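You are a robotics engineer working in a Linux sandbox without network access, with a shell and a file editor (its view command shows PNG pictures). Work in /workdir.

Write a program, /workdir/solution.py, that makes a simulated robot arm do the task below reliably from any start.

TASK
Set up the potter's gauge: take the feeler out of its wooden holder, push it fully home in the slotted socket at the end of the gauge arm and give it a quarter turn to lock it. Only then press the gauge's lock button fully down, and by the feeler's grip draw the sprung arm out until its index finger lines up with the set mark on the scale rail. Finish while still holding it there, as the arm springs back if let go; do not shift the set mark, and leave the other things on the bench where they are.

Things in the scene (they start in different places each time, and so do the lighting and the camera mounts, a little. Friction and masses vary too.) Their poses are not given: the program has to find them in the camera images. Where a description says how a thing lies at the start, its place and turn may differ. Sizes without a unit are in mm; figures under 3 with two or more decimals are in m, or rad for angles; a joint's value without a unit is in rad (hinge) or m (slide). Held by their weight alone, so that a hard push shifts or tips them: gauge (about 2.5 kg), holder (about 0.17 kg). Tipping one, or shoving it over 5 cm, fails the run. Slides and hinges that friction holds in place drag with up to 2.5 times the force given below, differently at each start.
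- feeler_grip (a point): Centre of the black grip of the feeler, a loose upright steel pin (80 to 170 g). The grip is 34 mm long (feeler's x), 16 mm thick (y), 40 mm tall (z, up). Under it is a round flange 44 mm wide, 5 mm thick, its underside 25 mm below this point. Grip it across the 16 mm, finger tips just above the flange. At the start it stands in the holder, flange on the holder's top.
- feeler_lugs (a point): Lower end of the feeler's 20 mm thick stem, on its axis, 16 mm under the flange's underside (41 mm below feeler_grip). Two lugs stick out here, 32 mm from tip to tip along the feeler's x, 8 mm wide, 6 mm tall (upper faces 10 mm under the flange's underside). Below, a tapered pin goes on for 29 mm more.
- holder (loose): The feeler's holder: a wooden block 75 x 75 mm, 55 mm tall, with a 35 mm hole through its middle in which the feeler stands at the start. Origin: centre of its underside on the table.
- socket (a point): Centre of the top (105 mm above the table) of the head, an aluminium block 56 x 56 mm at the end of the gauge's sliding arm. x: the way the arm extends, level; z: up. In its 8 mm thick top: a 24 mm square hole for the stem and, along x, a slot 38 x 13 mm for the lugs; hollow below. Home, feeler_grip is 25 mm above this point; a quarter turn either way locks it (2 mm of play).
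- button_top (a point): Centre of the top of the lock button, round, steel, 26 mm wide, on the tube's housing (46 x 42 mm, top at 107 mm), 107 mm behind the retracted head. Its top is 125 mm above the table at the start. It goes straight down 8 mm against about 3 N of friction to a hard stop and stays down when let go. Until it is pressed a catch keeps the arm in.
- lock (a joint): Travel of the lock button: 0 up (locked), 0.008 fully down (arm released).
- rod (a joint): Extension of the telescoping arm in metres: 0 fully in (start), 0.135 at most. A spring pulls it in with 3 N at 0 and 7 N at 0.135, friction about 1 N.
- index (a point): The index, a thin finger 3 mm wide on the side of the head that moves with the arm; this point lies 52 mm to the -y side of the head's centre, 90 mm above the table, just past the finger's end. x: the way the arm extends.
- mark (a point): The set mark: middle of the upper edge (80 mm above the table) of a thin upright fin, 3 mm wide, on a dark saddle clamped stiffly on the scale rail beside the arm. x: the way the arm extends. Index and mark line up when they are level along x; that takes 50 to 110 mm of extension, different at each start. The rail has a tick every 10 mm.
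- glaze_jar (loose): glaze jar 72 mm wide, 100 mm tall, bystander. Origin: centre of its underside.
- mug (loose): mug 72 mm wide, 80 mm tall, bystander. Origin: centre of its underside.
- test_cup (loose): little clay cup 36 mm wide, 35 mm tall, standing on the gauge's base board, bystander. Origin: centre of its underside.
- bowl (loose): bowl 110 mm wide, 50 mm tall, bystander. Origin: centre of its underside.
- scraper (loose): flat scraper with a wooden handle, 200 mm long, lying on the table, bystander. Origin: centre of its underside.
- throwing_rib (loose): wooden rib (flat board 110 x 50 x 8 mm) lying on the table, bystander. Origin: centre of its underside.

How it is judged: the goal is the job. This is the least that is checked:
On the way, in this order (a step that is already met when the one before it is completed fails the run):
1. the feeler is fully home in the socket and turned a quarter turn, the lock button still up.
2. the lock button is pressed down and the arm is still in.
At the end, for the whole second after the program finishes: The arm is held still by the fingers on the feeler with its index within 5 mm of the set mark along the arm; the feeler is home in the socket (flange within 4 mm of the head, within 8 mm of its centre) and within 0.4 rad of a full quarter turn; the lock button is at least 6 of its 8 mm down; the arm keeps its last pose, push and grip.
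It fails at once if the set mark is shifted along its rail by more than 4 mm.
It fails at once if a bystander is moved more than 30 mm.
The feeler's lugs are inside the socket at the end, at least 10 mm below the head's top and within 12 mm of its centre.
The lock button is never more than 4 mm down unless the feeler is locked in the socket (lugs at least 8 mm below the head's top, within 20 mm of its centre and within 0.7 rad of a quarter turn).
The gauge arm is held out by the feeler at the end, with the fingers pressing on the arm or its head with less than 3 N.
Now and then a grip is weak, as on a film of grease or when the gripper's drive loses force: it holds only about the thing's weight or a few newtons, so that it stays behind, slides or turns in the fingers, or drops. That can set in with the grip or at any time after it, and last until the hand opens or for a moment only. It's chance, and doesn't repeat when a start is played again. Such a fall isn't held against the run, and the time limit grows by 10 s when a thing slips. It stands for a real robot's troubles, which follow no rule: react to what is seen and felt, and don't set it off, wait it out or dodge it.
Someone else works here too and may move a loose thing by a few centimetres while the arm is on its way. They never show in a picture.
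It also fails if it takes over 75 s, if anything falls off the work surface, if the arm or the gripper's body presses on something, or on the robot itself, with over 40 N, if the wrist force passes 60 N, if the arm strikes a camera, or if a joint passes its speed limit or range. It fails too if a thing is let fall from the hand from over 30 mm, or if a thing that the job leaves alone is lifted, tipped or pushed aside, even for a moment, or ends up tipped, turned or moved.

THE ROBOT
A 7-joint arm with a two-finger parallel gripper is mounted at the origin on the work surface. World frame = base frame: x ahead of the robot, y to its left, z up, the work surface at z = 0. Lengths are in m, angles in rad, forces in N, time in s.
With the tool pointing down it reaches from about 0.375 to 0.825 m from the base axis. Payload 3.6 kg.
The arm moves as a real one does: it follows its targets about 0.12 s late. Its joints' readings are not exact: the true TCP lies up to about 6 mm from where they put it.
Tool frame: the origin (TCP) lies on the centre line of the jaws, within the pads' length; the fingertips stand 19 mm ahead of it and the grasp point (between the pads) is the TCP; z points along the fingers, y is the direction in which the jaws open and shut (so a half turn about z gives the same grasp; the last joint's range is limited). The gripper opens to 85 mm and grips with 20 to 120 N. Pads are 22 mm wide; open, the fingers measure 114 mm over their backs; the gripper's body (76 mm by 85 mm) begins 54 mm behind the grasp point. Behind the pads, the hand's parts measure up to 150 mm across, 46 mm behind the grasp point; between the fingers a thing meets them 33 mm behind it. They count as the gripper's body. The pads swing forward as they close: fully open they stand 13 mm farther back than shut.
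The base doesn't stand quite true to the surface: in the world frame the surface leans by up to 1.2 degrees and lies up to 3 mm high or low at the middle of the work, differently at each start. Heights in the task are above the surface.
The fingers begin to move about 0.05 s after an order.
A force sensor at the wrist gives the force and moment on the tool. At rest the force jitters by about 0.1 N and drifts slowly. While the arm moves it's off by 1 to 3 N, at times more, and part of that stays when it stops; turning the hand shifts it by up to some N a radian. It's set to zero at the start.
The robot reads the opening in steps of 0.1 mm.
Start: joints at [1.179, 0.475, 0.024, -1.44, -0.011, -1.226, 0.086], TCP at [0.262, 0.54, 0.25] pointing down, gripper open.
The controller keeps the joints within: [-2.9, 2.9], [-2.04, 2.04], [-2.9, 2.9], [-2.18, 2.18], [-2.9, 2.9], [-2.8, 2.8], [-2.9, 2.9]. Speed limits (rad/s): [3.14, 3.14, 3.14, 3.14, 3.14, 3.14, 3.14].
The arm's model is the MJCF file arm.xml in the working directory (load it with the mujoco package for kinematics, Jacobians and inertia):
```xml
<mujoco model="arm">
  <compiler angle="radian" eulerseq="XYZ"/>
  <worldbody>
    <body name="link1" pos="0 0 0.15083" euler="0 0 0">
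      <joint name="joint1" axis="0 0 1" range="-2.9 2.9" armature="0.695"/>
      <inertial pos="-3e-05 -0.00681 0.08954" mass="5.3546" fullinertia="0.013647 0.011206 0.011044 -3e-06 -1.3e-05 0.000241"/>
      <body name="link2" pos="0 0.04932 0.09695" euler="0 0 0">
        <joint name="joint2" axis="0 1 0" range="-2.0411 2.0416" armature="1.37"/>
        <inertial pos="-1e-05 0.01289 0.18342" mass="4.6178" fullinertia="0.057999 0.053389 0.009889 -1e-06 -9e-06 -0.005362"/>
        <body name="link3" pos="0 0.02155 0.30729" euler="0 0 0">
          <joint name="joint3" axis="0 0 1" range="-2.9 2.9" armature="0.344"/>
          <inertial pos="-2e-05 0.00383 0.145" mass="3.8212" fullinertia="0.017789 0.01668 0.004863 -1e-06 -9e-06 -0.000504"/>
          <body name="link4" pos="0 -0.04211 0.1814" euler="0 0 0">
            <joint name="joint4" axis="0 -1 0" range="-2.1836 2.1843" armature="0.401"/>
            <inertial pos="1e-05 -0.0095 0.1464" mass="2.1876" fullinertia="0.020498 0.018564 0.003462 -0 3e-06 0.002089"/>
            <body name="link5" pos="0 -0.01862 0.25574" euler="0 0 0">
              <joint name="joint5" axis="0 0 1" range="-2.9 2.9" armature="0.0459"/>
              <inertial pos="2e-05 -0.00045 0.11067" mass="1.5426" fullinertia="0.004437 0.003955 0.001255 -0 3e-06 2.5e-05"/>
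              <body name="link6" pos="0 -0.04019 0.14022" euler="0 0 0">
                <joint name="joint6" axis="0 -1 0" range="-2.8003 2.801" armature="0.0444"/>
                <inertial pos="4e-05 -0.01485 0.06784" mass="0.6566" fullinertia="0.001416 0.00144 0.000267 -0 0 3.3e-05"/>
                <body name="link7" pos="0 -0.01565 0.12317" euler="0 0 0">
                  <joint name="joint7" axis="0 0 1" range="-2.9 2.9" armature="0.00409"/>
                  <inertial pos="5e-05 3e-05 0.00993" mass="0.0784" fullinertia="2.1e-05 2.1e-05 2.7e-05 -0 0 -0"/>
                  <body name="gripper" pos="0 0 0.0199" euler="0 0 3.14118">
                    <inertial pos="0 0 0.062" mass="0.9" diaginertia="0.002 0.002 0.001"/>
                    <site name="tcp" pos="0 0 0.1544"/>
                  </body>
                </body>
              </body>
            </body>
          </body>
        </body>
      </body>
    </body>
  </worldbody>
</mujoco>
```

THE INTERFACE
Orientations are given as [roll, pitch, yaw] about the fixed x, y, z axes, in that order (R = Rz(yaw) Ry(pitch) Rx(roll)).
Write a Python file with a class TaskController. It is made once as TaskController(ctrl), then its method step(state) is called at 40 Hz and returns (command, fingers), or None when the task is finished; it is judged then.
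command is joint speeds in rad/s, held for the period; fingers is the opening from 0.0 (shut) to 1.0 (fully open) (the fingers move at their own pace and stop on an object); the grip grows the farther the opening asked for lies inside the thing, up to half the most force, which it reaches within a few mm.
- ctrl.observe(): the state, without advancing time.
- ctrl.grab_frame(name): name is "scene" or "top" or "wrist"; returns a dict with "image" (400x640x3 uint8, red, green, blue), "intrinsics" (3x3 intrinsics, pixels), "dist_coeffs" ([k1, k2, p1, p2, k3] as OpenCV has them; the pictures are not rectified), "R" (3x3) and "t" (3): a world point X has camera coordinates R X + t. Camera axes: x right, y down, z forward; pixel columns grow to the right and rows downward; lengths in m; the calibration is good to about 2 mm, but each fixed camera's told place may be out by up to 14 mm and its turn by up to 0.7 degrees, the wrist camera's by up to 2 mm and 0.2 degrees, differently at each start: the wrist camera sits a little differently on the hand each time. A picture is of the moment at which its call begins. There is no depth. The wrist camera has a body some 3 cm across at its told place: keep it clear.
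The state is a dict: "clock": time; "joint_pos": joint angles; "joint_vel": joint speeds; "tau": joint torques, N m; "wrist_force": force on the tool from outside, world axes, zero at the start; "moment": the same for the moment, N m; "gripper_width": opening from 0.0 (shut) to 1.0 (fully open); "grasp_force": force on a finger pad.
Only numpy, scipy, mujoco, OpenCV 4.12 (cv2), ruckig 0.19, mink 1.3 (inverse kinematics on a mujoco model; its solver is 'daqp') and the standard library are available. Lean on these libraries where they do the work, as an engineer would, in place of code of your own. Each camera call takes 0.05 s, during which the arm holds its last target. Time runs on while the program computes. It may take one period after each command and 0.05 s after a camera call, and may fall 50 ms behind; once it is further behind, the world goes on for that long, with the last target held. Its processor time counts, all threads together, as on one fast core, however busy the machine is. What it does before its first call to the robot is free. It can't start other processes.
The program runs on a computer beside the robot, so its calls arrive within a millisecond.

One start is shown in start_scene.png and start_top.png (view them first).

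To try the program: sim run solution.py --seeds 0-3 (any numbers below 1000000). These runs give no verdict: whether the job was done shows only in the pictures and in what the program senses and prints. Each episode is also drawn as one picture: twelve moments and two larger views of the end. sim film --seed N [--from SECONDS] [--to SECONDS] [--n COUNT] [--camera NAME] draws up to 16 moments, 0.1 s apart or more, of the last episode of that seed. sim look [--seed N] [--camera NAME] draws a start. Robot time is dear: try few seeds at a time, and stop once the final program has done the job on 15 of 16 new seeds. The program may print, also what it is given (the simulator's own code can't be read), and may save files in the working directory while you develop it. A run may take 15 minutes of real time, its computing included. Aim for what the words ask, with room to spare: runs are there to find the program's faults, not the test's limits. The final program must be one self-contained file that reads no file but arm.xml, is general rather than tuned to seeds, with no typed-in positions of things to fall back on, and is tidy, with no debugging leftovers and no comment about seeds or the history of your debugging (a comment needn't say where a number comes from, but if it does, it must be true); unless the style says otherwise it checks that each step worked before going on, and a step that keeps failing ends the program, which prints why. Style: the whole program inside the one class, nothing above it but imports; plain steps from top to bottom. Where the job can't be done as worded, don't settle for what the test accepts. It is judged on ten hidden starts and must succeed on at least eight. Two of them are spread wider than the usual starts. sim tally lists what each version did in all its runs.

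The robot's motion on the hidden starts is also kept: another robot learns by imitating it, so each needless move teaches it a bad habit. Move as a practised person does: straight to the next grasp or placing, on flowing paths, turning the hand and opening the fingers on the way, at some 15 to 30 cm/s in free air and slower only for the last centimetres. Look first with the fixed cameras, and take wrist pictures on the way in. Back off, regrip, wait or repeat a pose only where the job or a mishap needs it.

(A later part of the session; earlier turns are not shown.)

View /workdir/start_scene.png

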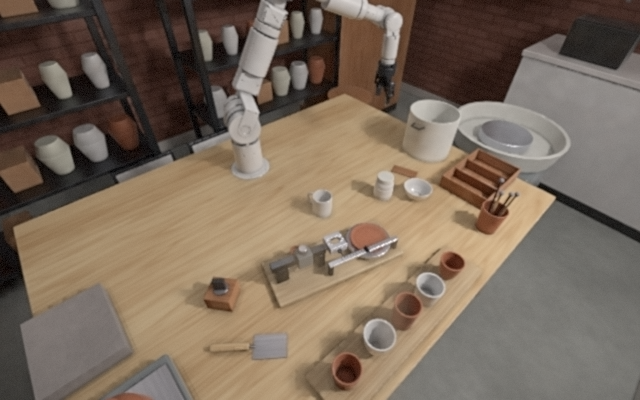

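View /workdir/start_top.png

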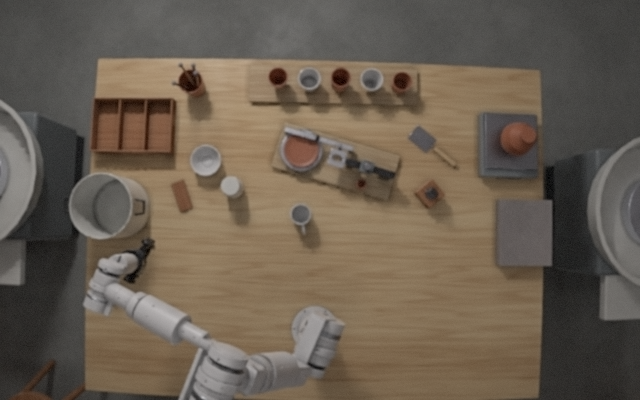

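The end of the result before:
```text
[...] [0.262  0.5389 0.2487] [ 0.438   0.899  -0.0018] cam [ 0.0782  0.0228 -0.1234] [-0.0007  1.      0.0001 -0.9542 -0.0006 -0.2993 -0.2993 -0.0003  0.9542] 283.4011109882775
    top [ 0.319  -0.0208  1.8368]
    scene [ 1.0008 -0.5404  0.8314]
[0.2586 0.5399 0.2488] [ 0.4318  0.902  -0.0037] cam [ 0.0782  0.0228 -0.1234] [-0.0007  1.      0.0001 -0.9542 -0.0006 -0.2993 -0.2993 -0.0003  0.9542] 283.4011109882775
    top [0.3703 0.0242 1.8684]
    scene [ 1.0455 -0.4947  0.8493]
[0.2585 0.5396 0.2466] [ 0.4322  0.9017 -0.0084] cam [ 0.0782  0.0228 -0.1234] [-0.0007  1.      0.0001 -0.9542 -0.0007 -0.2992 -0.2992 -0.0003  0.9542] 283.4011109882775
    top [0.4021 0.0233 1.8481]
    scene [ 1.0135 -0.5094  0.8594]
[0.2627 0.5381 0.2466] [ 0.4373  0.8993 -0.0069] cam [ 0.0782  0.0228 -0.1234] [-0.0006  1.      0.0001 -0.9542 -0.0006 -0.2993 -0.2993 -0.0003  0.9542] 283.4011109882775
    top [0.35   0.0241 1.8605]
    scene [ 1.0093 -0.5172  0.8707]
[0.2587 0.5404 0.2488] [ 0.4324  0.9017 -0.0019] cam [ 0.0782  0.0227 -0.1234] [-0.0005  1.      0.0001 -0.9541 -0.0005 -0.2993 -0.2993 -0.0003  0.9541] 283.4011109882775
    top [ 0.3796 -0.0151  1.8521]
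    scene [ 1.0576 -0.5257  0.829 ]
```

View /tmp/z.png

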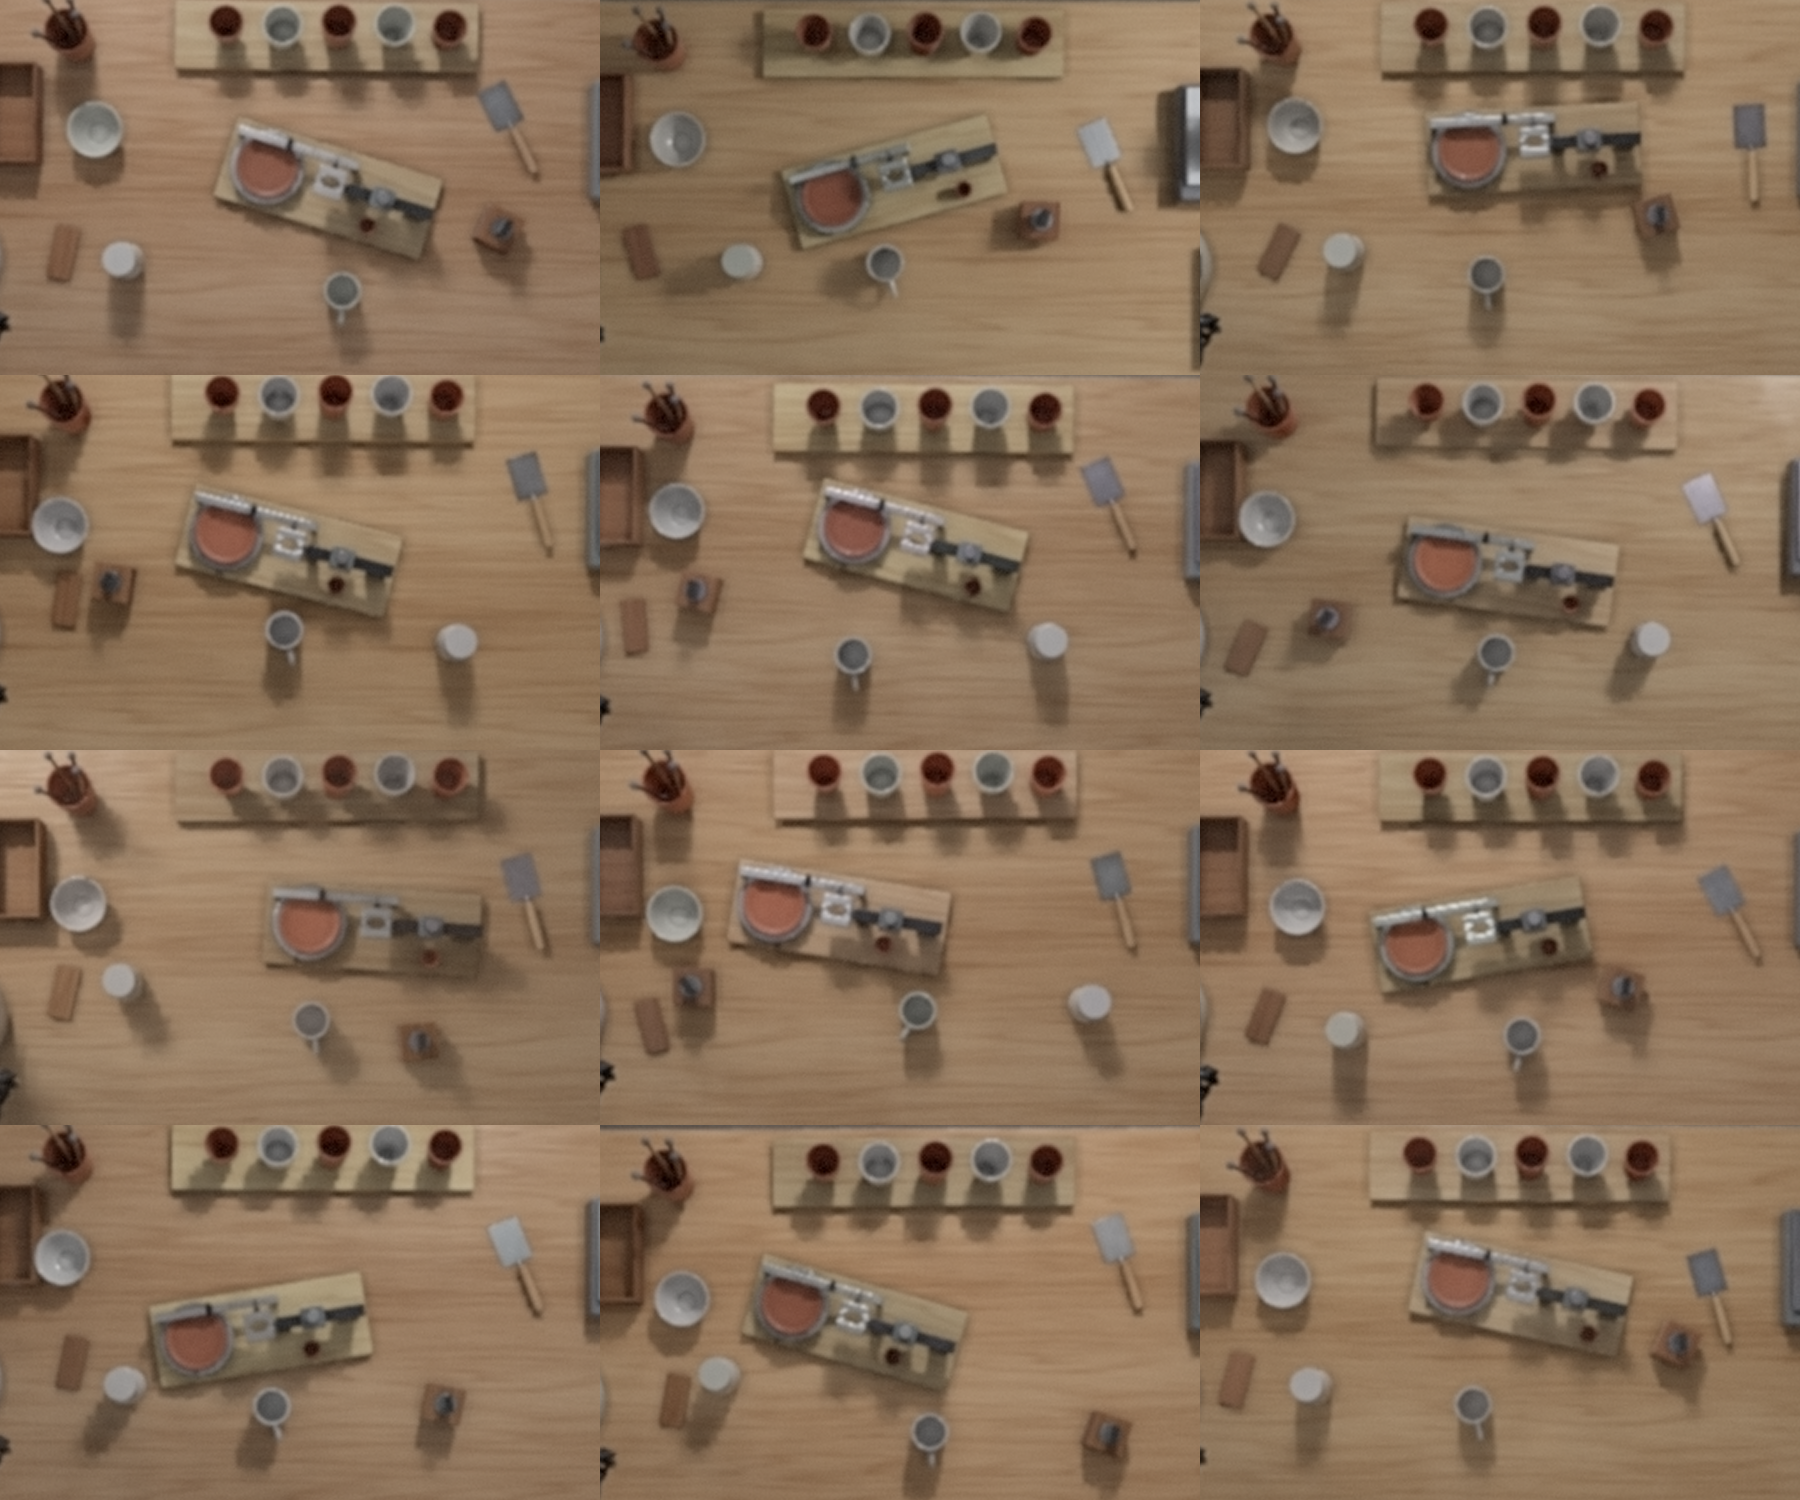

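```bash
cd /workdir; cat > dev/probe1.py <<'E'
import numpy as np, pickle, mujoco
from ruckig import Ruckig, InputParameter, OutputParameter, Result
from scipy.spatial.transform import Rotation as Rot
class TaskController:
    def __init__(s, ctrl):
        s.c=ctrl; s.m=mujoco.MjModel.from_xml_path('arm.xml'); s.d=mujoco.MjData(s.m)
        s.st=ctrl.observe(); s.q=s.st['joint_pos'].copy(); s.q0=s.q.copy()
        p,R=s.fk(s.q); s.o=Ruckig(4,.025); s.i=InputParameter(4); s.out=OutputParameter(4)
        s.i.current_position=[*p,np.arctan2(R[1,0],R[0,0])]
        s.i.max_velocity=[.3,.3,.3,1.5]; s.i.max_acceleration=[.8,.8,.8,4]; s.i.max_jerk=[5,5,5,25]
        s.f=1.; s.log=[]; s.fr=[]; s.g=s.run()
    def fk(s,q):
        s.d.qpos[:]=q; mujoco.mj_kinematics(s.m,s.d); mujoco.mj_comPos(s.m,s.d)
        return s.d.site_xpos[0].copy(), s.d.site_xmat[0].reshape(3,3).copy()
    def tick(s):
        r=s.o.update(s.i,s.out); s.out.pass_to_input(s.i); x=np.array(s.out.new_position)
        Rd=Rot.from_euler('xyz',[np.pi,0,x[3]]).as_matrix(); q=s.q.copy()
        for k in range(2):
            p,R=s.fk(q); J=np.zeros((6,7)); mujoco.mj_jacSite(s.m,s.d,J[:3],J[3:],0)
            e=np.r_[x[:3]-p,Rot.from_matrix(Rd@R.T).as_rotvec()]; Ji=np.linalg.pinv(J)
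            n=np.zeros(7); n[2]=-.05*q[2]
            q+=Ji@e+(np.eye(7)-Ji@J)@n
        v=np.clip((q-s.q)/.025,-2.5,2.5); s.q+=v*.025
        s.log.append(dict(s.st,qc=s.q.copy(),x=x,f=s.f))
        s.done=r==Result.Finished
        return v,s.f
    def go(s,*x,snap=0):
        s.i.target_position=list(x); k=0
        while True:
            yield s.tick(); k+=1
            if snap and k%snap==0: s.snap('mv')
            if s.done: break
    def wait(s,n):
        for k in range(n): yield s.tick()
    def snap(s,n):
        st=s.c.observe(); s.fr.append(dict(s.c.grab_frame('wrist'),tag=n,st=st))
    def run(s):
        yield from s.go(.55,0,.28,.3)
        yield from s.go(.49,-.385,.22,-.5,snap=20)
        yield from s.wait(15); s.snap('h0')
        yield from s.go(.49,-.385,.15,-.5); yield from s.wait(15); s.snap('h1')
        yield from s.go(.52,-.36,.15,1.); yield from s.wait(15); s.snap('h2')
        yield from s.go(.585,-.06,.26,1.26); yield from s.wait(15); s.snap('g0')
        yield from s.go(.585,-.06,.19,1.26); yield from s.wait(15); s.snap('g1')
        yield from s.go(.585,-.06,.18,-.31); yield from s.wait(15); s.snap('g2')
        yield from s.go(.61,.02,.17,-.31); yield from s.wait(15); s.snap('g3')
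        yield from s.go(.555,-.16,.18,-.31); yield from s.wait(15); s.snap('g4')
        s.f=0.
        yield from s.go(.585,-.06,.19,-1.88); yield from s.wait(15); s.snap('g5')
        yield from s.go(.5,-.06,.19,-.31); yield from s.wait(15); s.snap('g6')
        pickle.dump((s.log,s.fr),open('/workdir/data/p1.pkl','wb'))
    def step(s,st):
        s.st=st; return next(s.g,None)
E
sim run dev/probe1.py --seeds 0-0; cat > dev/v.py <<'E'
import numpy as np,pickle,cv2
np.set_printoptions(precision=4,suppress=True,linewidth=200)
log,fr=pickle.load(open('data/p1.pkl','rb'))
print([f['tag'] for f in fr])
ims=[f['image'][...,::-1] for f in fr][-12:]
while len(ims)%3: ims.append(ims[0]*0)
cv2.imwrite('/tmp/z.png',cv2.vconcat([cv2.hconcat(ims[i:i+3]) for i in range(0,len(ims),3)]))
for l in log[:6]+log[90:150]+log[150::25]: print('%.3f'%l['clock'],l['qc'][[0,1,3,6]],(l['qc']-l['joint_pos'])[[0,1,3,6]],l['joint_vel'][0].round(3),l['wrist_force'],round(l['gripper_width'],3))
E
python dev/v.py
```

View /tmp/z.png

```text
seed 0: ran (21.3 s)
  peaks (forces smoothed over 0.04 s; joint_speed as a share of its limit): {'wrist_N': 3.32, 'joint_speed': 0.51}
seed 0 drawn, picture: /workdir/pics/film_13_0.png
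1 run
['mv', 'mv', 'mv', 'h0', 'h1', 'h2', 'g0', 'g1', 'g2', 'g3', 'g4', 'g5', 'g6']
0.000 [ 1.1849  0.4765 -1.4484  0.0846] [ 0.0024 -0.0027 -0.0047  0.0002] 0.0 [0. 0. 0.] 1.0
0.025 [ 1.1856  0.4766 -1.4481  0.0843] [ 0.0031 -0.0026 -0.0044 -0.0001] 0.001 [ 0.0493 -0.0431  0.0268] 1.0
0.050 [ 1.186   0.4765 -1.4478  0.0844] [ 0.0035 -0.0028 -0.004   0.0001] -0.0 [ 0.0142 -0.0058 -0.1841] 1.0
0.075 [ 1.1861  0.4761 -1.4476  0.085 ] [ 0.0035 -0.0031 -0.0038  0.0007] 0.012 [-0.0501 -0.1764 -0.1129] 1.0
0.100 [ 1.1858  0.4755 -1.4477  0.0864] [ 0.0029 -0.0037 -0.004   0.0021] 0.015 [-0.4981  0.0588  0.0773] 1.0
0.125 [ 1.185   0.4746 -1.4483  0.0886] [ 0.0017 -0.0046 -0.0045  0.0041] 0.012 [-0.5174  0.2306 -0.3501] 1.0
2.250 [ 0.1253  0.3726 -1.5253 -0.2367] [-0.0153  0.02    0.024   0.0171] -0.281 [ 5.6529 -4.5945  0.7427] 1.0
2.275 [ 0.1228  0.3722 -1.5252 -0.2352] [-0.0114  0.0165  0.0184  0.0146] -0.233 [ 5.3371 -3.9949  0.2846] 1.0
2.300 [ 0.1207  0.3717 -1.5255 -0.2341] [-0.0082  0.0135  0.0132  0.012 ] -0.194 [ 4.9634 -3.6556  0.3456] 1.0
2.325 [ 0.1187  0.3712 -1.5261 -0.2331] [-0.0058  0.011   0.0087  0.0096] -0.159 [ 5.2117 -4.1403  0.1508] 1.0
2.350 [ 0.1168  0.3707 -1.5267 -0.2322] [-0.0049  0.009   0.0051  0.0078] -0.091 [ 5.6214 -3.4048 -0.7479] 1.0
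2.375 [ 0.115   0.3701 -1.5275 -0.2311] [-0.0045  0.0075  0.0022  0.0065] -0.079 [ 4.4762 -3.5145 -0.4545] 1.0
2.400 [ 0.1133  0.3694 -1.5291 -0.2296] [-0.0045  0.0063 -0.0008  0.0061] -0.069 [ 4.8411 -3.2853 -0.6173] 1.0
2.425 [ 0.1115  0.3686 -1.5315 -0.2275] [-0.0046  0.0051 -0.0041  0.0065] -0.06 [ 4.8115 -3.324  -0.4021] 1.0
2.450 [ 0.1096  0.3675 -1.5348 -0.2246] [-0.0051  0.004  -0.0078  0.0079] -0.051 [ 4.8008 -3.0258 -0.1863] 1.0
2.475 [ 0.1075  0.3665 -1.5386 -0.2207] [-0.0061  0.0029 -0.0116  0.0103] -0.038 [ 4.5096 -3.3391 -0.3924] 1.0
2.500 [ 0.105   0.3654 -1.5426 -0.2157] [-0.0079  0.0018 -0.0157  0.0137] -0.026 [ 4.5712 -3.5536 -0.5195] 1.0
2.525 [ 0.1018  0.3645 -1.5465 -0.21  ] [-0.0105  0.0008 -0.0195  0.0173] -0.011 [ 4.5035 -3.681  -0.2742] 1.0
2.550 [ 0.0981  0.3636 -1.5502 -0.2039] [-0.0142  0.0001 -0.0229  0.0208] 0.005 [ 4.9752 -3.447   0.615 ] 1.0
2.575 [ 0.0936  0.3629 -1.5538 -0.1979] [-0.0184 -0.0005 -0.0249  0.0237] -0.049 [ 4.9128 -1.7322  1.0507] 1.0
2.600 [ 0.0883  0.3623 -1.5573 -0.1923] [-0.0218 -0.0012 -0.0256  0.0256] -0.1 [ 5.1662 -1.9877  0.0901] 1.0
2.625 [ 0.0821  0.3618 -1.5606 -0.1875] [-0.025  -0.0018 -0.0254  0.0262] -0.139 [ 5.2573 -3.1404 -0.4542] 1.0
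2.650 [ 0.075   0.3615 -1.5637 -0.1836] [-0.0283 -0.0021 -0.0248  0.0251] -0.156 [ 5.1431 -3.4373  0.0026] 1.0
2.675 [ 0.067   0.3612 -1.5666 -0.1807] [-0.0323 -0.0022 -0.024   0.0229] -0.17 [ 5.408  -2.2755 -0.6729] 1.0
2.700 [ 0.0581  0.3612 -1.5693 -0.1788] [-0.0366 -0.0019 -0.0229  0.0198] -0.201 [ 4.9699 -1.5668 -1.4279] 1.0
2.725 [ 0.0483  0.3613 -1.5717 -0.1778] [-0.041  -0.0013 -0.0216  0.0161] -0.237 [ 5.8243 -1.7765 -1.7039] 1.0
2.750 [ 0.0376  0.3617 -1.5738 -0.1776] [-0.0453 -0.0004 -0.0203  0.012 ] -0.273 [ 5.9253 -1.6497 -1.4918] 1.0
2.775 [ 0.0262  0.3623 -1.5756 -0.1782] [-0.0494  0.0007 -0.0188  0.0079] -0.308 [ 6.0779 -2.2772 -1.7967] 1.0
2.800 [ 0.0143  0.3631 -1.577  -0.1792] [-0.0531  0.0019 -0.0172  0.0039] -0.342 [ 6.1469 -3.2784 -1.6788] 1.0
2.825 [ 0.0019  0.3641 -1.5781 -0.1805] [-0.0566  0.0033 -0.0155  0.0004] -0.372 [ 4.8587 -2.71    0.1899] 1.0
2.850 [-0.0108  0.3654 -1.5789 -0.1821] [-0.0597  0.0045 -0.0139 -0.0025] -0.4 [ 5.8065 -4.6677  0.7013] 1.0
2.925 [-0.0237  0.3668 -1.5794 -0.1837] [-0.0409  0.0059 -0.0089 -0.0052] -0.431 [ 6.8016 -4.921  -0.5675] 1.0
2.950 [-0.0367  0.3684 -1.5797 -0.1852] [-0.0431  0.0075 -0.0081 -0.0068] -0.428 [ 6.0327 -4.436   0.5876] 1.0
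2.975 [-0.0498  0.3702 -1.5797 -0.1867] [-0.0463  0.0092 -0.0072 -0.0083] -0.339 [ 6.1265 -5.7238 -0.2025] 1.0
3.000 [-0.063   0.3722 -1.5793 -0.1882] [-0.0507  0.0113 -0.0059 -0.0094] -0.383 [ 4.6135 -7.7673  0.136 ] 1.0
3.025 [-0.0763  0.3743 -1.5788 -0.1896] [-0.0552  0.0135 -0.005  -0.0098] -0.335 [ 5.3037 -6.2314  1.9291] 1.0
3.050 [-0.0897  0.3767 -1.5779 -0.191 ] [-0.0602  0.0154 -0.0037 -0.0101] -0.328 [ 5.4728 -5.8516  0.9132] 1.0
3.075 [-0.1032  0.3792 -1.5768 -0.1923] [-0.0656  0.0171 -0.0024 -0.0101] -0.319 [ 4.4097 -3.436   1.0643] 1.0
3.100 [-0.1167  0.3818 -1.5753 -0.1935] [-0.0693  0.0187 -0.0009 -0.0101] -0.451 [6.863  0.3127 0.6216] 1.0
3.125 [-0.1303  0.3847 -1.5736 -0.1947] [-0.0706  0.02    0.0008 -0.0099] -0.516 [ 6.0898 -2.9884 -0.441 ] 1.0
3.150 [-0.1439  0.3877 -1.5717 -0.1958] [-0.071   0.0211  0.0028 -0.0097] -0.533 [ 6.3552 -4.5147 -0.3697] 1.0
3.175 [-0.1575  0.3909 -1.5694 -0.1968] [-0.0714  0.0222  0.0051 -0.0095] -0.535 [ 5.3195 -5.7483 -0.9455] 1.0
3.200 [-0.1712  0.3943 -1.5668 -0.1978] [-0.0716  0.0232  0.0076 -0.0091] -0.537 [ 5.3319 -6.1132 -0.0791] 1.0
3.225 [-0.1849  0.3979 -1.564  -0.1987] [-0.0719  0.0242  0.0104 -0.0088] -0.539 [ 5.5328 -6.9522  0.4497] 1.0
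3.250 [-0.1987  0.4016 -1.5609 -0.1994] [-0.0721  0.0252  0.0129 -0.0084] -0.542 [ 5.8582 -5.7504  0.0789] 1.0
3.275 [-0.2124  0.4055 -1.5575 -0.2001] [-0.0723  0.0261  0.0151 -0.008 ] -0.545 [ 6.2027 -5.5987  0.5015] 1.0
3.300 [-0.2261  0.4095 -1.5538 -0.2007] [-0.0724  0.0271  0.0168 -0.0075] -0.546 [ 5.889  -6.2389 -0.8146] 1.0
3.325 [-0.2398  0.4138 -1.5499 -0.2012] [-0.0724  0.028   0.0185 -0.007 ] -0.548 [ 7.1345 -7.1794 -0.8716] 1.0
3.350 [-0.2535  0.4182 -1.5456 -0.2016] [-0.0724  0.029   0.0201 -0.0066] -0.548 [ 5.3025 -7.57   -0.023 ] 1.0
3.375 [-0.2672  0.4227 -1.5411 -0.2018] [-0.0724  0.0299  0.0217 -0.006 ] -0.549 [ 5.1415 -6.5842 -0.7996] 1.0
3.400 [-0.2809  0.4275 -1.5363 -0.202 ] [-0.0723  0.0308  0.0232 -0.0055] -0.549 [ 4.9354 -6.7312  0.6614] 1.0
3.475 [-0.2945  0.4324 -1.5312 -0.2021] [-0.0454  0.0244  0.0184 -0.004 ] -0.526 [ 6.0616 -6.0611 -1.4153] 1.0
3.500 [-0.3081  0.4374 -1.5258 -0.202 ] [-0.0461  0.0266  0.0213 -0.0036] -0.459 [ 7.3769 -6.1544 -1.4675] 1.0
3.525 [-0.3216  0.4426 -1.5201 -0.2018] [-0.0503  0.029   0.0242 -0.0032] -0.359 [ 5.9432 -8.5543 -1.2479] 1.0
3.550 [-0.3351  0.448  -1.5141 -0.2015] [-0.0538  0.0315  0.0269 -0.0027] -0.419 [ 5.9539 -8.4376 -0.8905] 1.0
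3.575 [-0.3485  0.4535 -1.5079 -0.201 ] [-0.0565  0.0336  0.0294 -0.0022] -0.453 [ 5.7137 -8.6527 -0.482 ] 1.0
3.600 [-0.3618  0.4592 -1.5013 -0.2005] [-0.0603  0.035   0.0314 -0.0014] -0.334 [ 5.0653 -6.9878 -1.8093] 1.0
3.625 [-0.3751  0.4651 -1.4945 -0.1997] [-0.0651  0.0362  0.0335 -0.0007] -0.329 [ 5.5551 -6.891  -1.8981] 1.0
3.650 [-0.3883  0.4711 -1.4874 -0.1989] [-0.0692  0.0375  0.0353  0.0002] -0.431 [ 5.7357 -5.0535 -0.7617] 1.0
3.675 [-0.4015  0.4772 -1.4799 -0.1979] [-0.0704  0.0386  0.0369  0.0012] -0.511 [ 5.8347 -4.7886 -0.1241] 1.0
3.700 [-0.4145  0.4835 -1.4722 -0.1968] [-0.0702  0.0396  0.0387  0.0023] -0.541 [ 6.3802 -7.4144  0.3506] 1.0
3.725 [-0.4275  0.49   -1.4642 -0.1955] [-0.0697  0.0404  0.0404  0.0031] -0.541 [ 4.4231 -7.4768  0.1277] 1.0
3.750 [-0.4403  0.4965 -1.456  -0.1941] [-0.069   0.0412  0.042   0.0039] -0.533 [ 5.7763 -7.361  -0.5478] 1.0
3.775 [-0.4527  0.5031 -1.4477 -0.1922] [-0.0682  0.0419  0.0434  0.0049] -0.527 [ 6.1818 -8.1742  0.6077] 1.0
3.800 [-0.4648  0.5095 -1.4395 -0.19  ] [-0.0672  0.0423  0.0444  0.0062] -0.519 [ 6.5074 -8.0612  0.7383] 1.0
3.825 [-0.4763  0.5159 -1.4315 -0.1872] [-0.0658  0.0424  0.0449  0.0079] -0.518 [ 7.5102 -7.5005  0.1423] 1.0
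3.850 [-0.4872  0.5219 -1.4238 -0.1839] [-0.0637  0.0421  0.0447  0.0099] -0.514 [ 7.2864 -7.8867  0.2651] 1.0
4.525 [-0.575   0.5521 -1.4    -0.1044] [-0.0015  0.001  -0.009   0.002 ] -0.067 [ 5.9697 -9.066   0.2222] 1.0
5.200 [-0.5851  0.5931 -1.4679 -0.098 ] [ 0.0021  0.0294 -0.0318 -0.0015] -0.01 [  5.8761 -10.1902  -0.7922] 1.0
5.825 [-0.5899  0.6113 -1.4909 -0.0944] [ 0.0029  0.0042 -0.0039 -0.001 ] -0.006 [ 5.7204 -9.1085 -0.1354] 1.0
6.500 [-0.6224  0.6021 -1.5012 -0.4898] [-0.0108 -0.0053 -0.0081 -0.1741] -0.106 [ 4.4901 -7.7321 -0.7773] 1.0
7.125 [-0.6409  0.5996 -1.5039 -1.3325] [ 0.0067 -0.0018 -0.0011 -0.1673] 0.001 [ 2.2139 -0.7118  1.0877] 1.0
7.750 [-0.5707  0.6166 -1.4758 -1.5021] [ 0.0159  0.0067  0.0026 -0.0098] 0.098 [ 0.7633  0.1427 -0.4325] 1.0
8.425 [-0.4275  0.5477 -1.5024 -1.4751] [ 0.0679 -0.0334 -0.0336  0.029 ] 0.453 [ 0.8222 -1.2696  0.8958] 1.0
9.050 [-0.1212  0.4416 -1.5261 -1.2766] [ 0.062  -0.0122  0.0047  0.0383] 0.492 [-1.7049 -0.9833  0.6208] 1.0
9.675 [-0.0393  0.4458 -1.4614 -1.2756] [ 0.0087  0.0086 -0.0015 -0.0055] 0.035 [-1.1628 -0.4063  0.3241] 1.0
10.350 [-0.0251  0.4891 -1.5314 -1.2836] [ 0.0062  0.0239 -0.0384 -0.0031] 0.021 [-1.2095 -0.9184 -0.5344] 1.0
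10.975 [-0.0242  0.5075 -1.5563 -1.2842] [ 0.0035  0.0039 -0.004  -0.0015] 0.001 [-1.1972  0.2572  0.0585] 1.0
11.650 [ 0.0263  0.5259 -1.5438 -0.8585] [0.0229 0.0104 0.0074 0.1826] 0.14 [ 1.3918 -0.4372  0.8621] 1.0
12.275 [ 0.0715  0.5455 -1.5331  0.0297] [0.0084 0.0062 0.0027 0.1867] 0.048 [ 5.1949 -3.6869 -0.1455] 1.0
12.900 [ 0.0161  0.5291 -1.5548  0.257 ] [-0.0102 -0.0037 -0.0077  0.008 ] -0.108 [ 5.8899 -7.713  -0.1752] 1.0
13.575 [ 0.0705  0.5467 -1.5362  0.3714] [0.0487 0.0158 0.0089 0.0445] 0.255 [ 5.7592 -9.4508 -0.6158] 1.0
14.200 [ 0.1073  0.5671 -1.5113  0.4185] [ 0.0039  0.0042 -0.003  -0.0018] 0.0 [ 5.8734 -7.5758 -0.0784] 1.0
14.875 [-0.0093  0.5254 -1.572   0.2832] [-0.0568 -0.0098 -0.0209 -0.0639] -0.38 [ 6.0426 -8.0637 -1.36  ] 1.0
15.500 [-0.1912  0.5015 -1.5967  0.1019] [ 0.0011 -0.0014 -0.0082 -0.0046] -0.048 [ 5.4615 -8.1081  0.2345] 1.0
16.175 [-0.1738  0.502  -1.5917  0.1816] [0.023  0.0056 0.0031 0.0589] 0.019 [ 5.887  -7.9458 -0.1276] 0.734
16.800 [-0.0229  0.5228 -1.5572  1.0662] [0.0353 0.0144 0.0089 0.2112] 0.223 [  4.3114 -12.0558   0.055 ] 0.0
17.425 [ 0.0434  0.5278 -1.535   1.8047] [0.0036 0.0072 0.0038 0.0686] 0.033 [ -2.3266 -14.3904  -1.089 ] 0.0
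18.100 [-0.0049  0.508  -1.5581  1.8284] [-0.0031 -0.0031 -0.0145 -0.0106] -0.044 [ -1.9255 -14.831   -0.0085] 0.0
18.725 [-0.0861  0.42   -1.6951  1.1282] [-0.0124 -0.0142 -0.0324 -0.1959] -0.131 [  2.2653 -13.4848  -0.2683] 0.0
19.350 [-0.1018  0.3497 -1.8043  0.3445] [ 0.0131 -0.0084 -0.0238 -0.108 ] 0.018 [ 5.8479 -8.8149 -1.7487] 0.0
```

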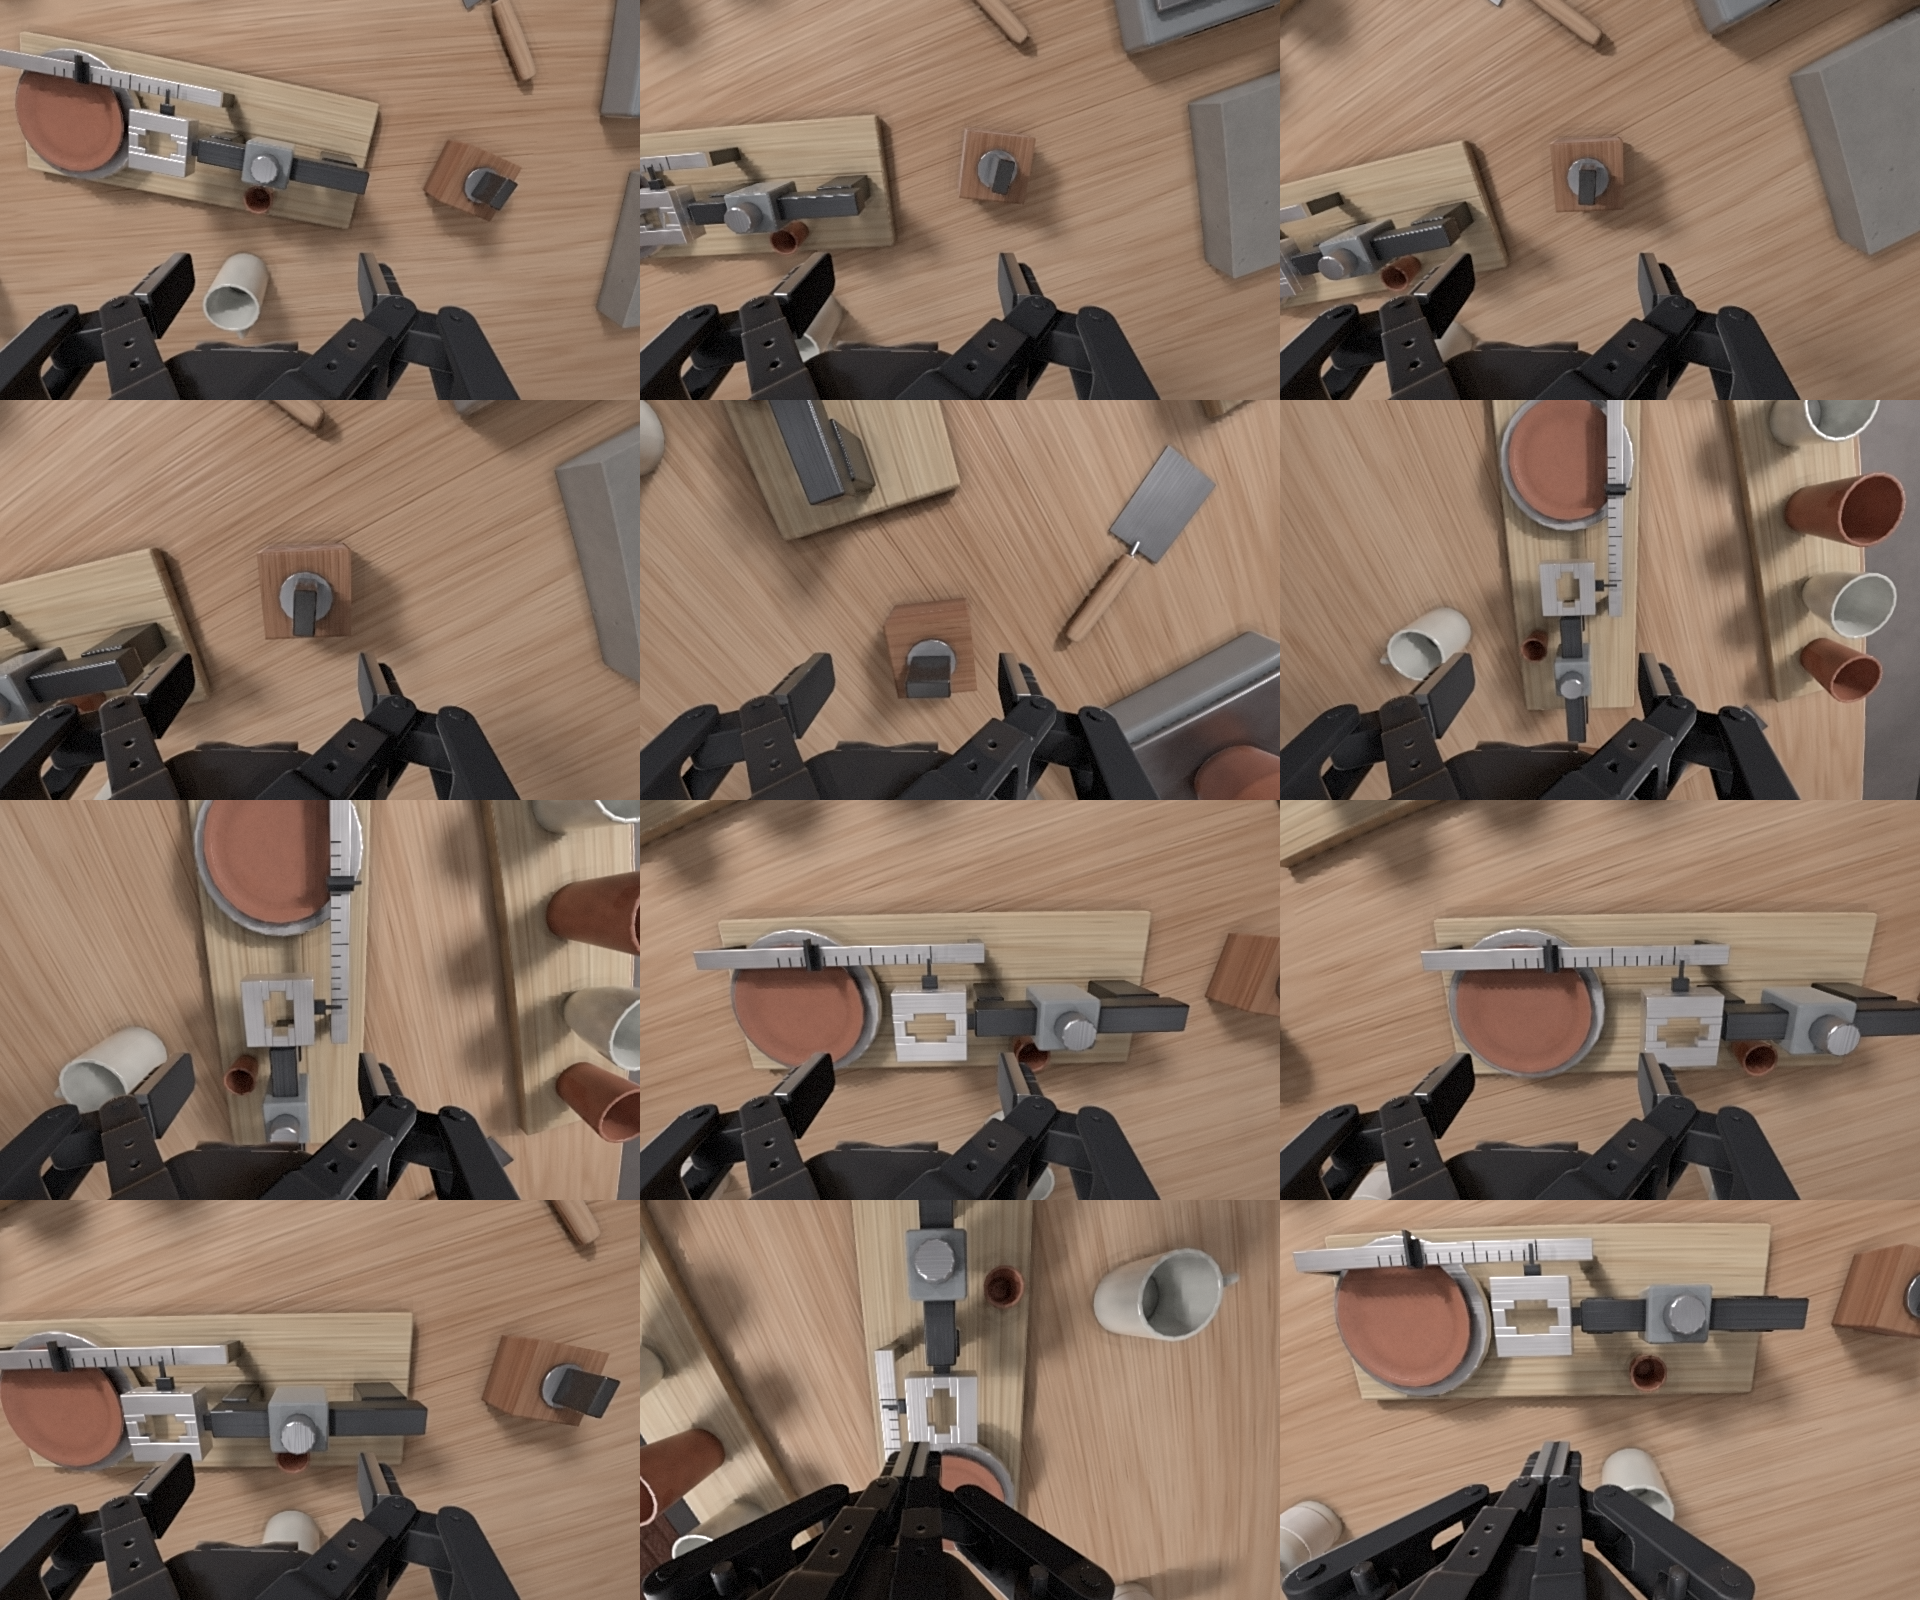

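```bash
cd /workdir; cat > dev/v.py <<'E'
import numpy as np,pickle,cv2
np.set_printoptions(precision=4,suppress=True,linewidth=200)
log,fr=pickle.load(open('data/p1.pkl','rb'))
F={f['tag']:f for f in fr}
def crop(t,x0,y0,w,h,s): return cv2.resize(F[t]['image'][y0:y0+h,x0:x0+w,::-1],None,fx=s,fy=s,interpolation=cv2.INTER_CUBIC)
a=crop('g2',40,100,520,190,3.5); b=crop('g6',0,10,520,200,3.5)
c=cv2.hconcat([crop('h1',240,130,130,120,3.5),crop('h2',225,185,130,120,3.5),crop('g1',230,160,130,120,3.5),crop('g1',270,30,130,120,3.5)])
cv2.imwrite('/tmp/z.png',cv2.vconcat([a,b,c]))
print(log[0]['joint_pos']-[1.179, 0.475, 0.024, -1.44, -0.011, -1.226, 0.086])
for f in fr[3:]:
    l=[l for l in log if l['clock']<f['st']['clock']][-1]
    print(f['tag'],l['qc']-f['st']['joint_pos'],f['st']['wrist_force'],f['st']['moment'],l['x'])
E
python dev/v.py
```

View /tmp/z.png

```text
[ 0.0034  0.0042  0.0024 -0.0037 -0.0004  0.0019 -0.0016]
h0 [ 0.0011 -0.0004  0.0082 -0.0064 -0.0032  0.0031  0.0004] [ 5.4481 -9.2549  0.0503] [-0.2967 -0.184  -0.1021] [ 0.49  -0.385  0.22  -0.5  ]
h1 [ 0.0031  0.0041  0.0037 -0.0038 -0.0005  0.0021 -0.0012] [ 5.7853 -9.1969  0.0122] [-0.3017 -0.1902 -0.1015] [ 0.49  -0.385  0.15  -0.5  ]
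h2 [ 0.0116  0.0057 -0.0093  0.0003  0.0084  0.001  -0.007 ] [ 1.0406  0.2178 -0.2707] [-0.0027 -0.0202 -0.0039] [ 0.52 -0.36  0.15  1.  ]
g0 [ 0.0073  0.0063 -0.0019 -0.0023  0.0027  0.003  -0.0037] [-0.9524  0.1315  0.1703] [0.0059 0.0376 0.003 ] [ 0.585 -0.06   0.26   1.26 ]
g1 [ 0.0035  0.0039  0.0032 -0.0039 -0.0001  0.0021 -0.0015] [-1.09    0.4197 -0.0086] [0.0084 0.0534 0.0075] [ 0.585 -0.06   0.19   1.26 ]
g2 [-0.0043  0.0002  0.0146 -0.0061 -0.007   0.0024  0.0038] [ 6.3871 -7.6428 -0.0421] [-0.2643 -0.1991 -0.0923] [ 0.585 -0.06   0.18  -0.31 ]
g3 [ 0.0039  0.0039  0.0023 -0.0032  0.0005  0.0011 -0.0018] [ 5.8171 -7.5446 -0.1074] [-0.2597 -0.1779 -0.0973] [ 0.61  0.02  0.17 -0.31]
g4 [-0.0045  0.0033  0.0039 -0.004  -0.0021  0.0026  0.0001] [ 6.2947 -6.3625 -0.2539] [-0.1814 -0.2097 -0.0915] [ 0.555 -0.16   0.18  -0.31 ]
g5 [-0.0033  0.0012  0.0133 -0.008  -0.0058  0.0025  0.0025] [ -2.0307 -14.4213  -0.2389] [-0.5011  0.0808 -0.1353] [ 0.585 -0.06   0.19  -1.88 ]
g6 [ 0.0105  0.0088 -0.0058  0.0014  0.0039  0.0019 -0.0042] [ 5.808  -7.8882  0.0718] [-0.2623 -0.1858 -0.0934] [ 0.5  -0.06  0.19 -0.31]
```

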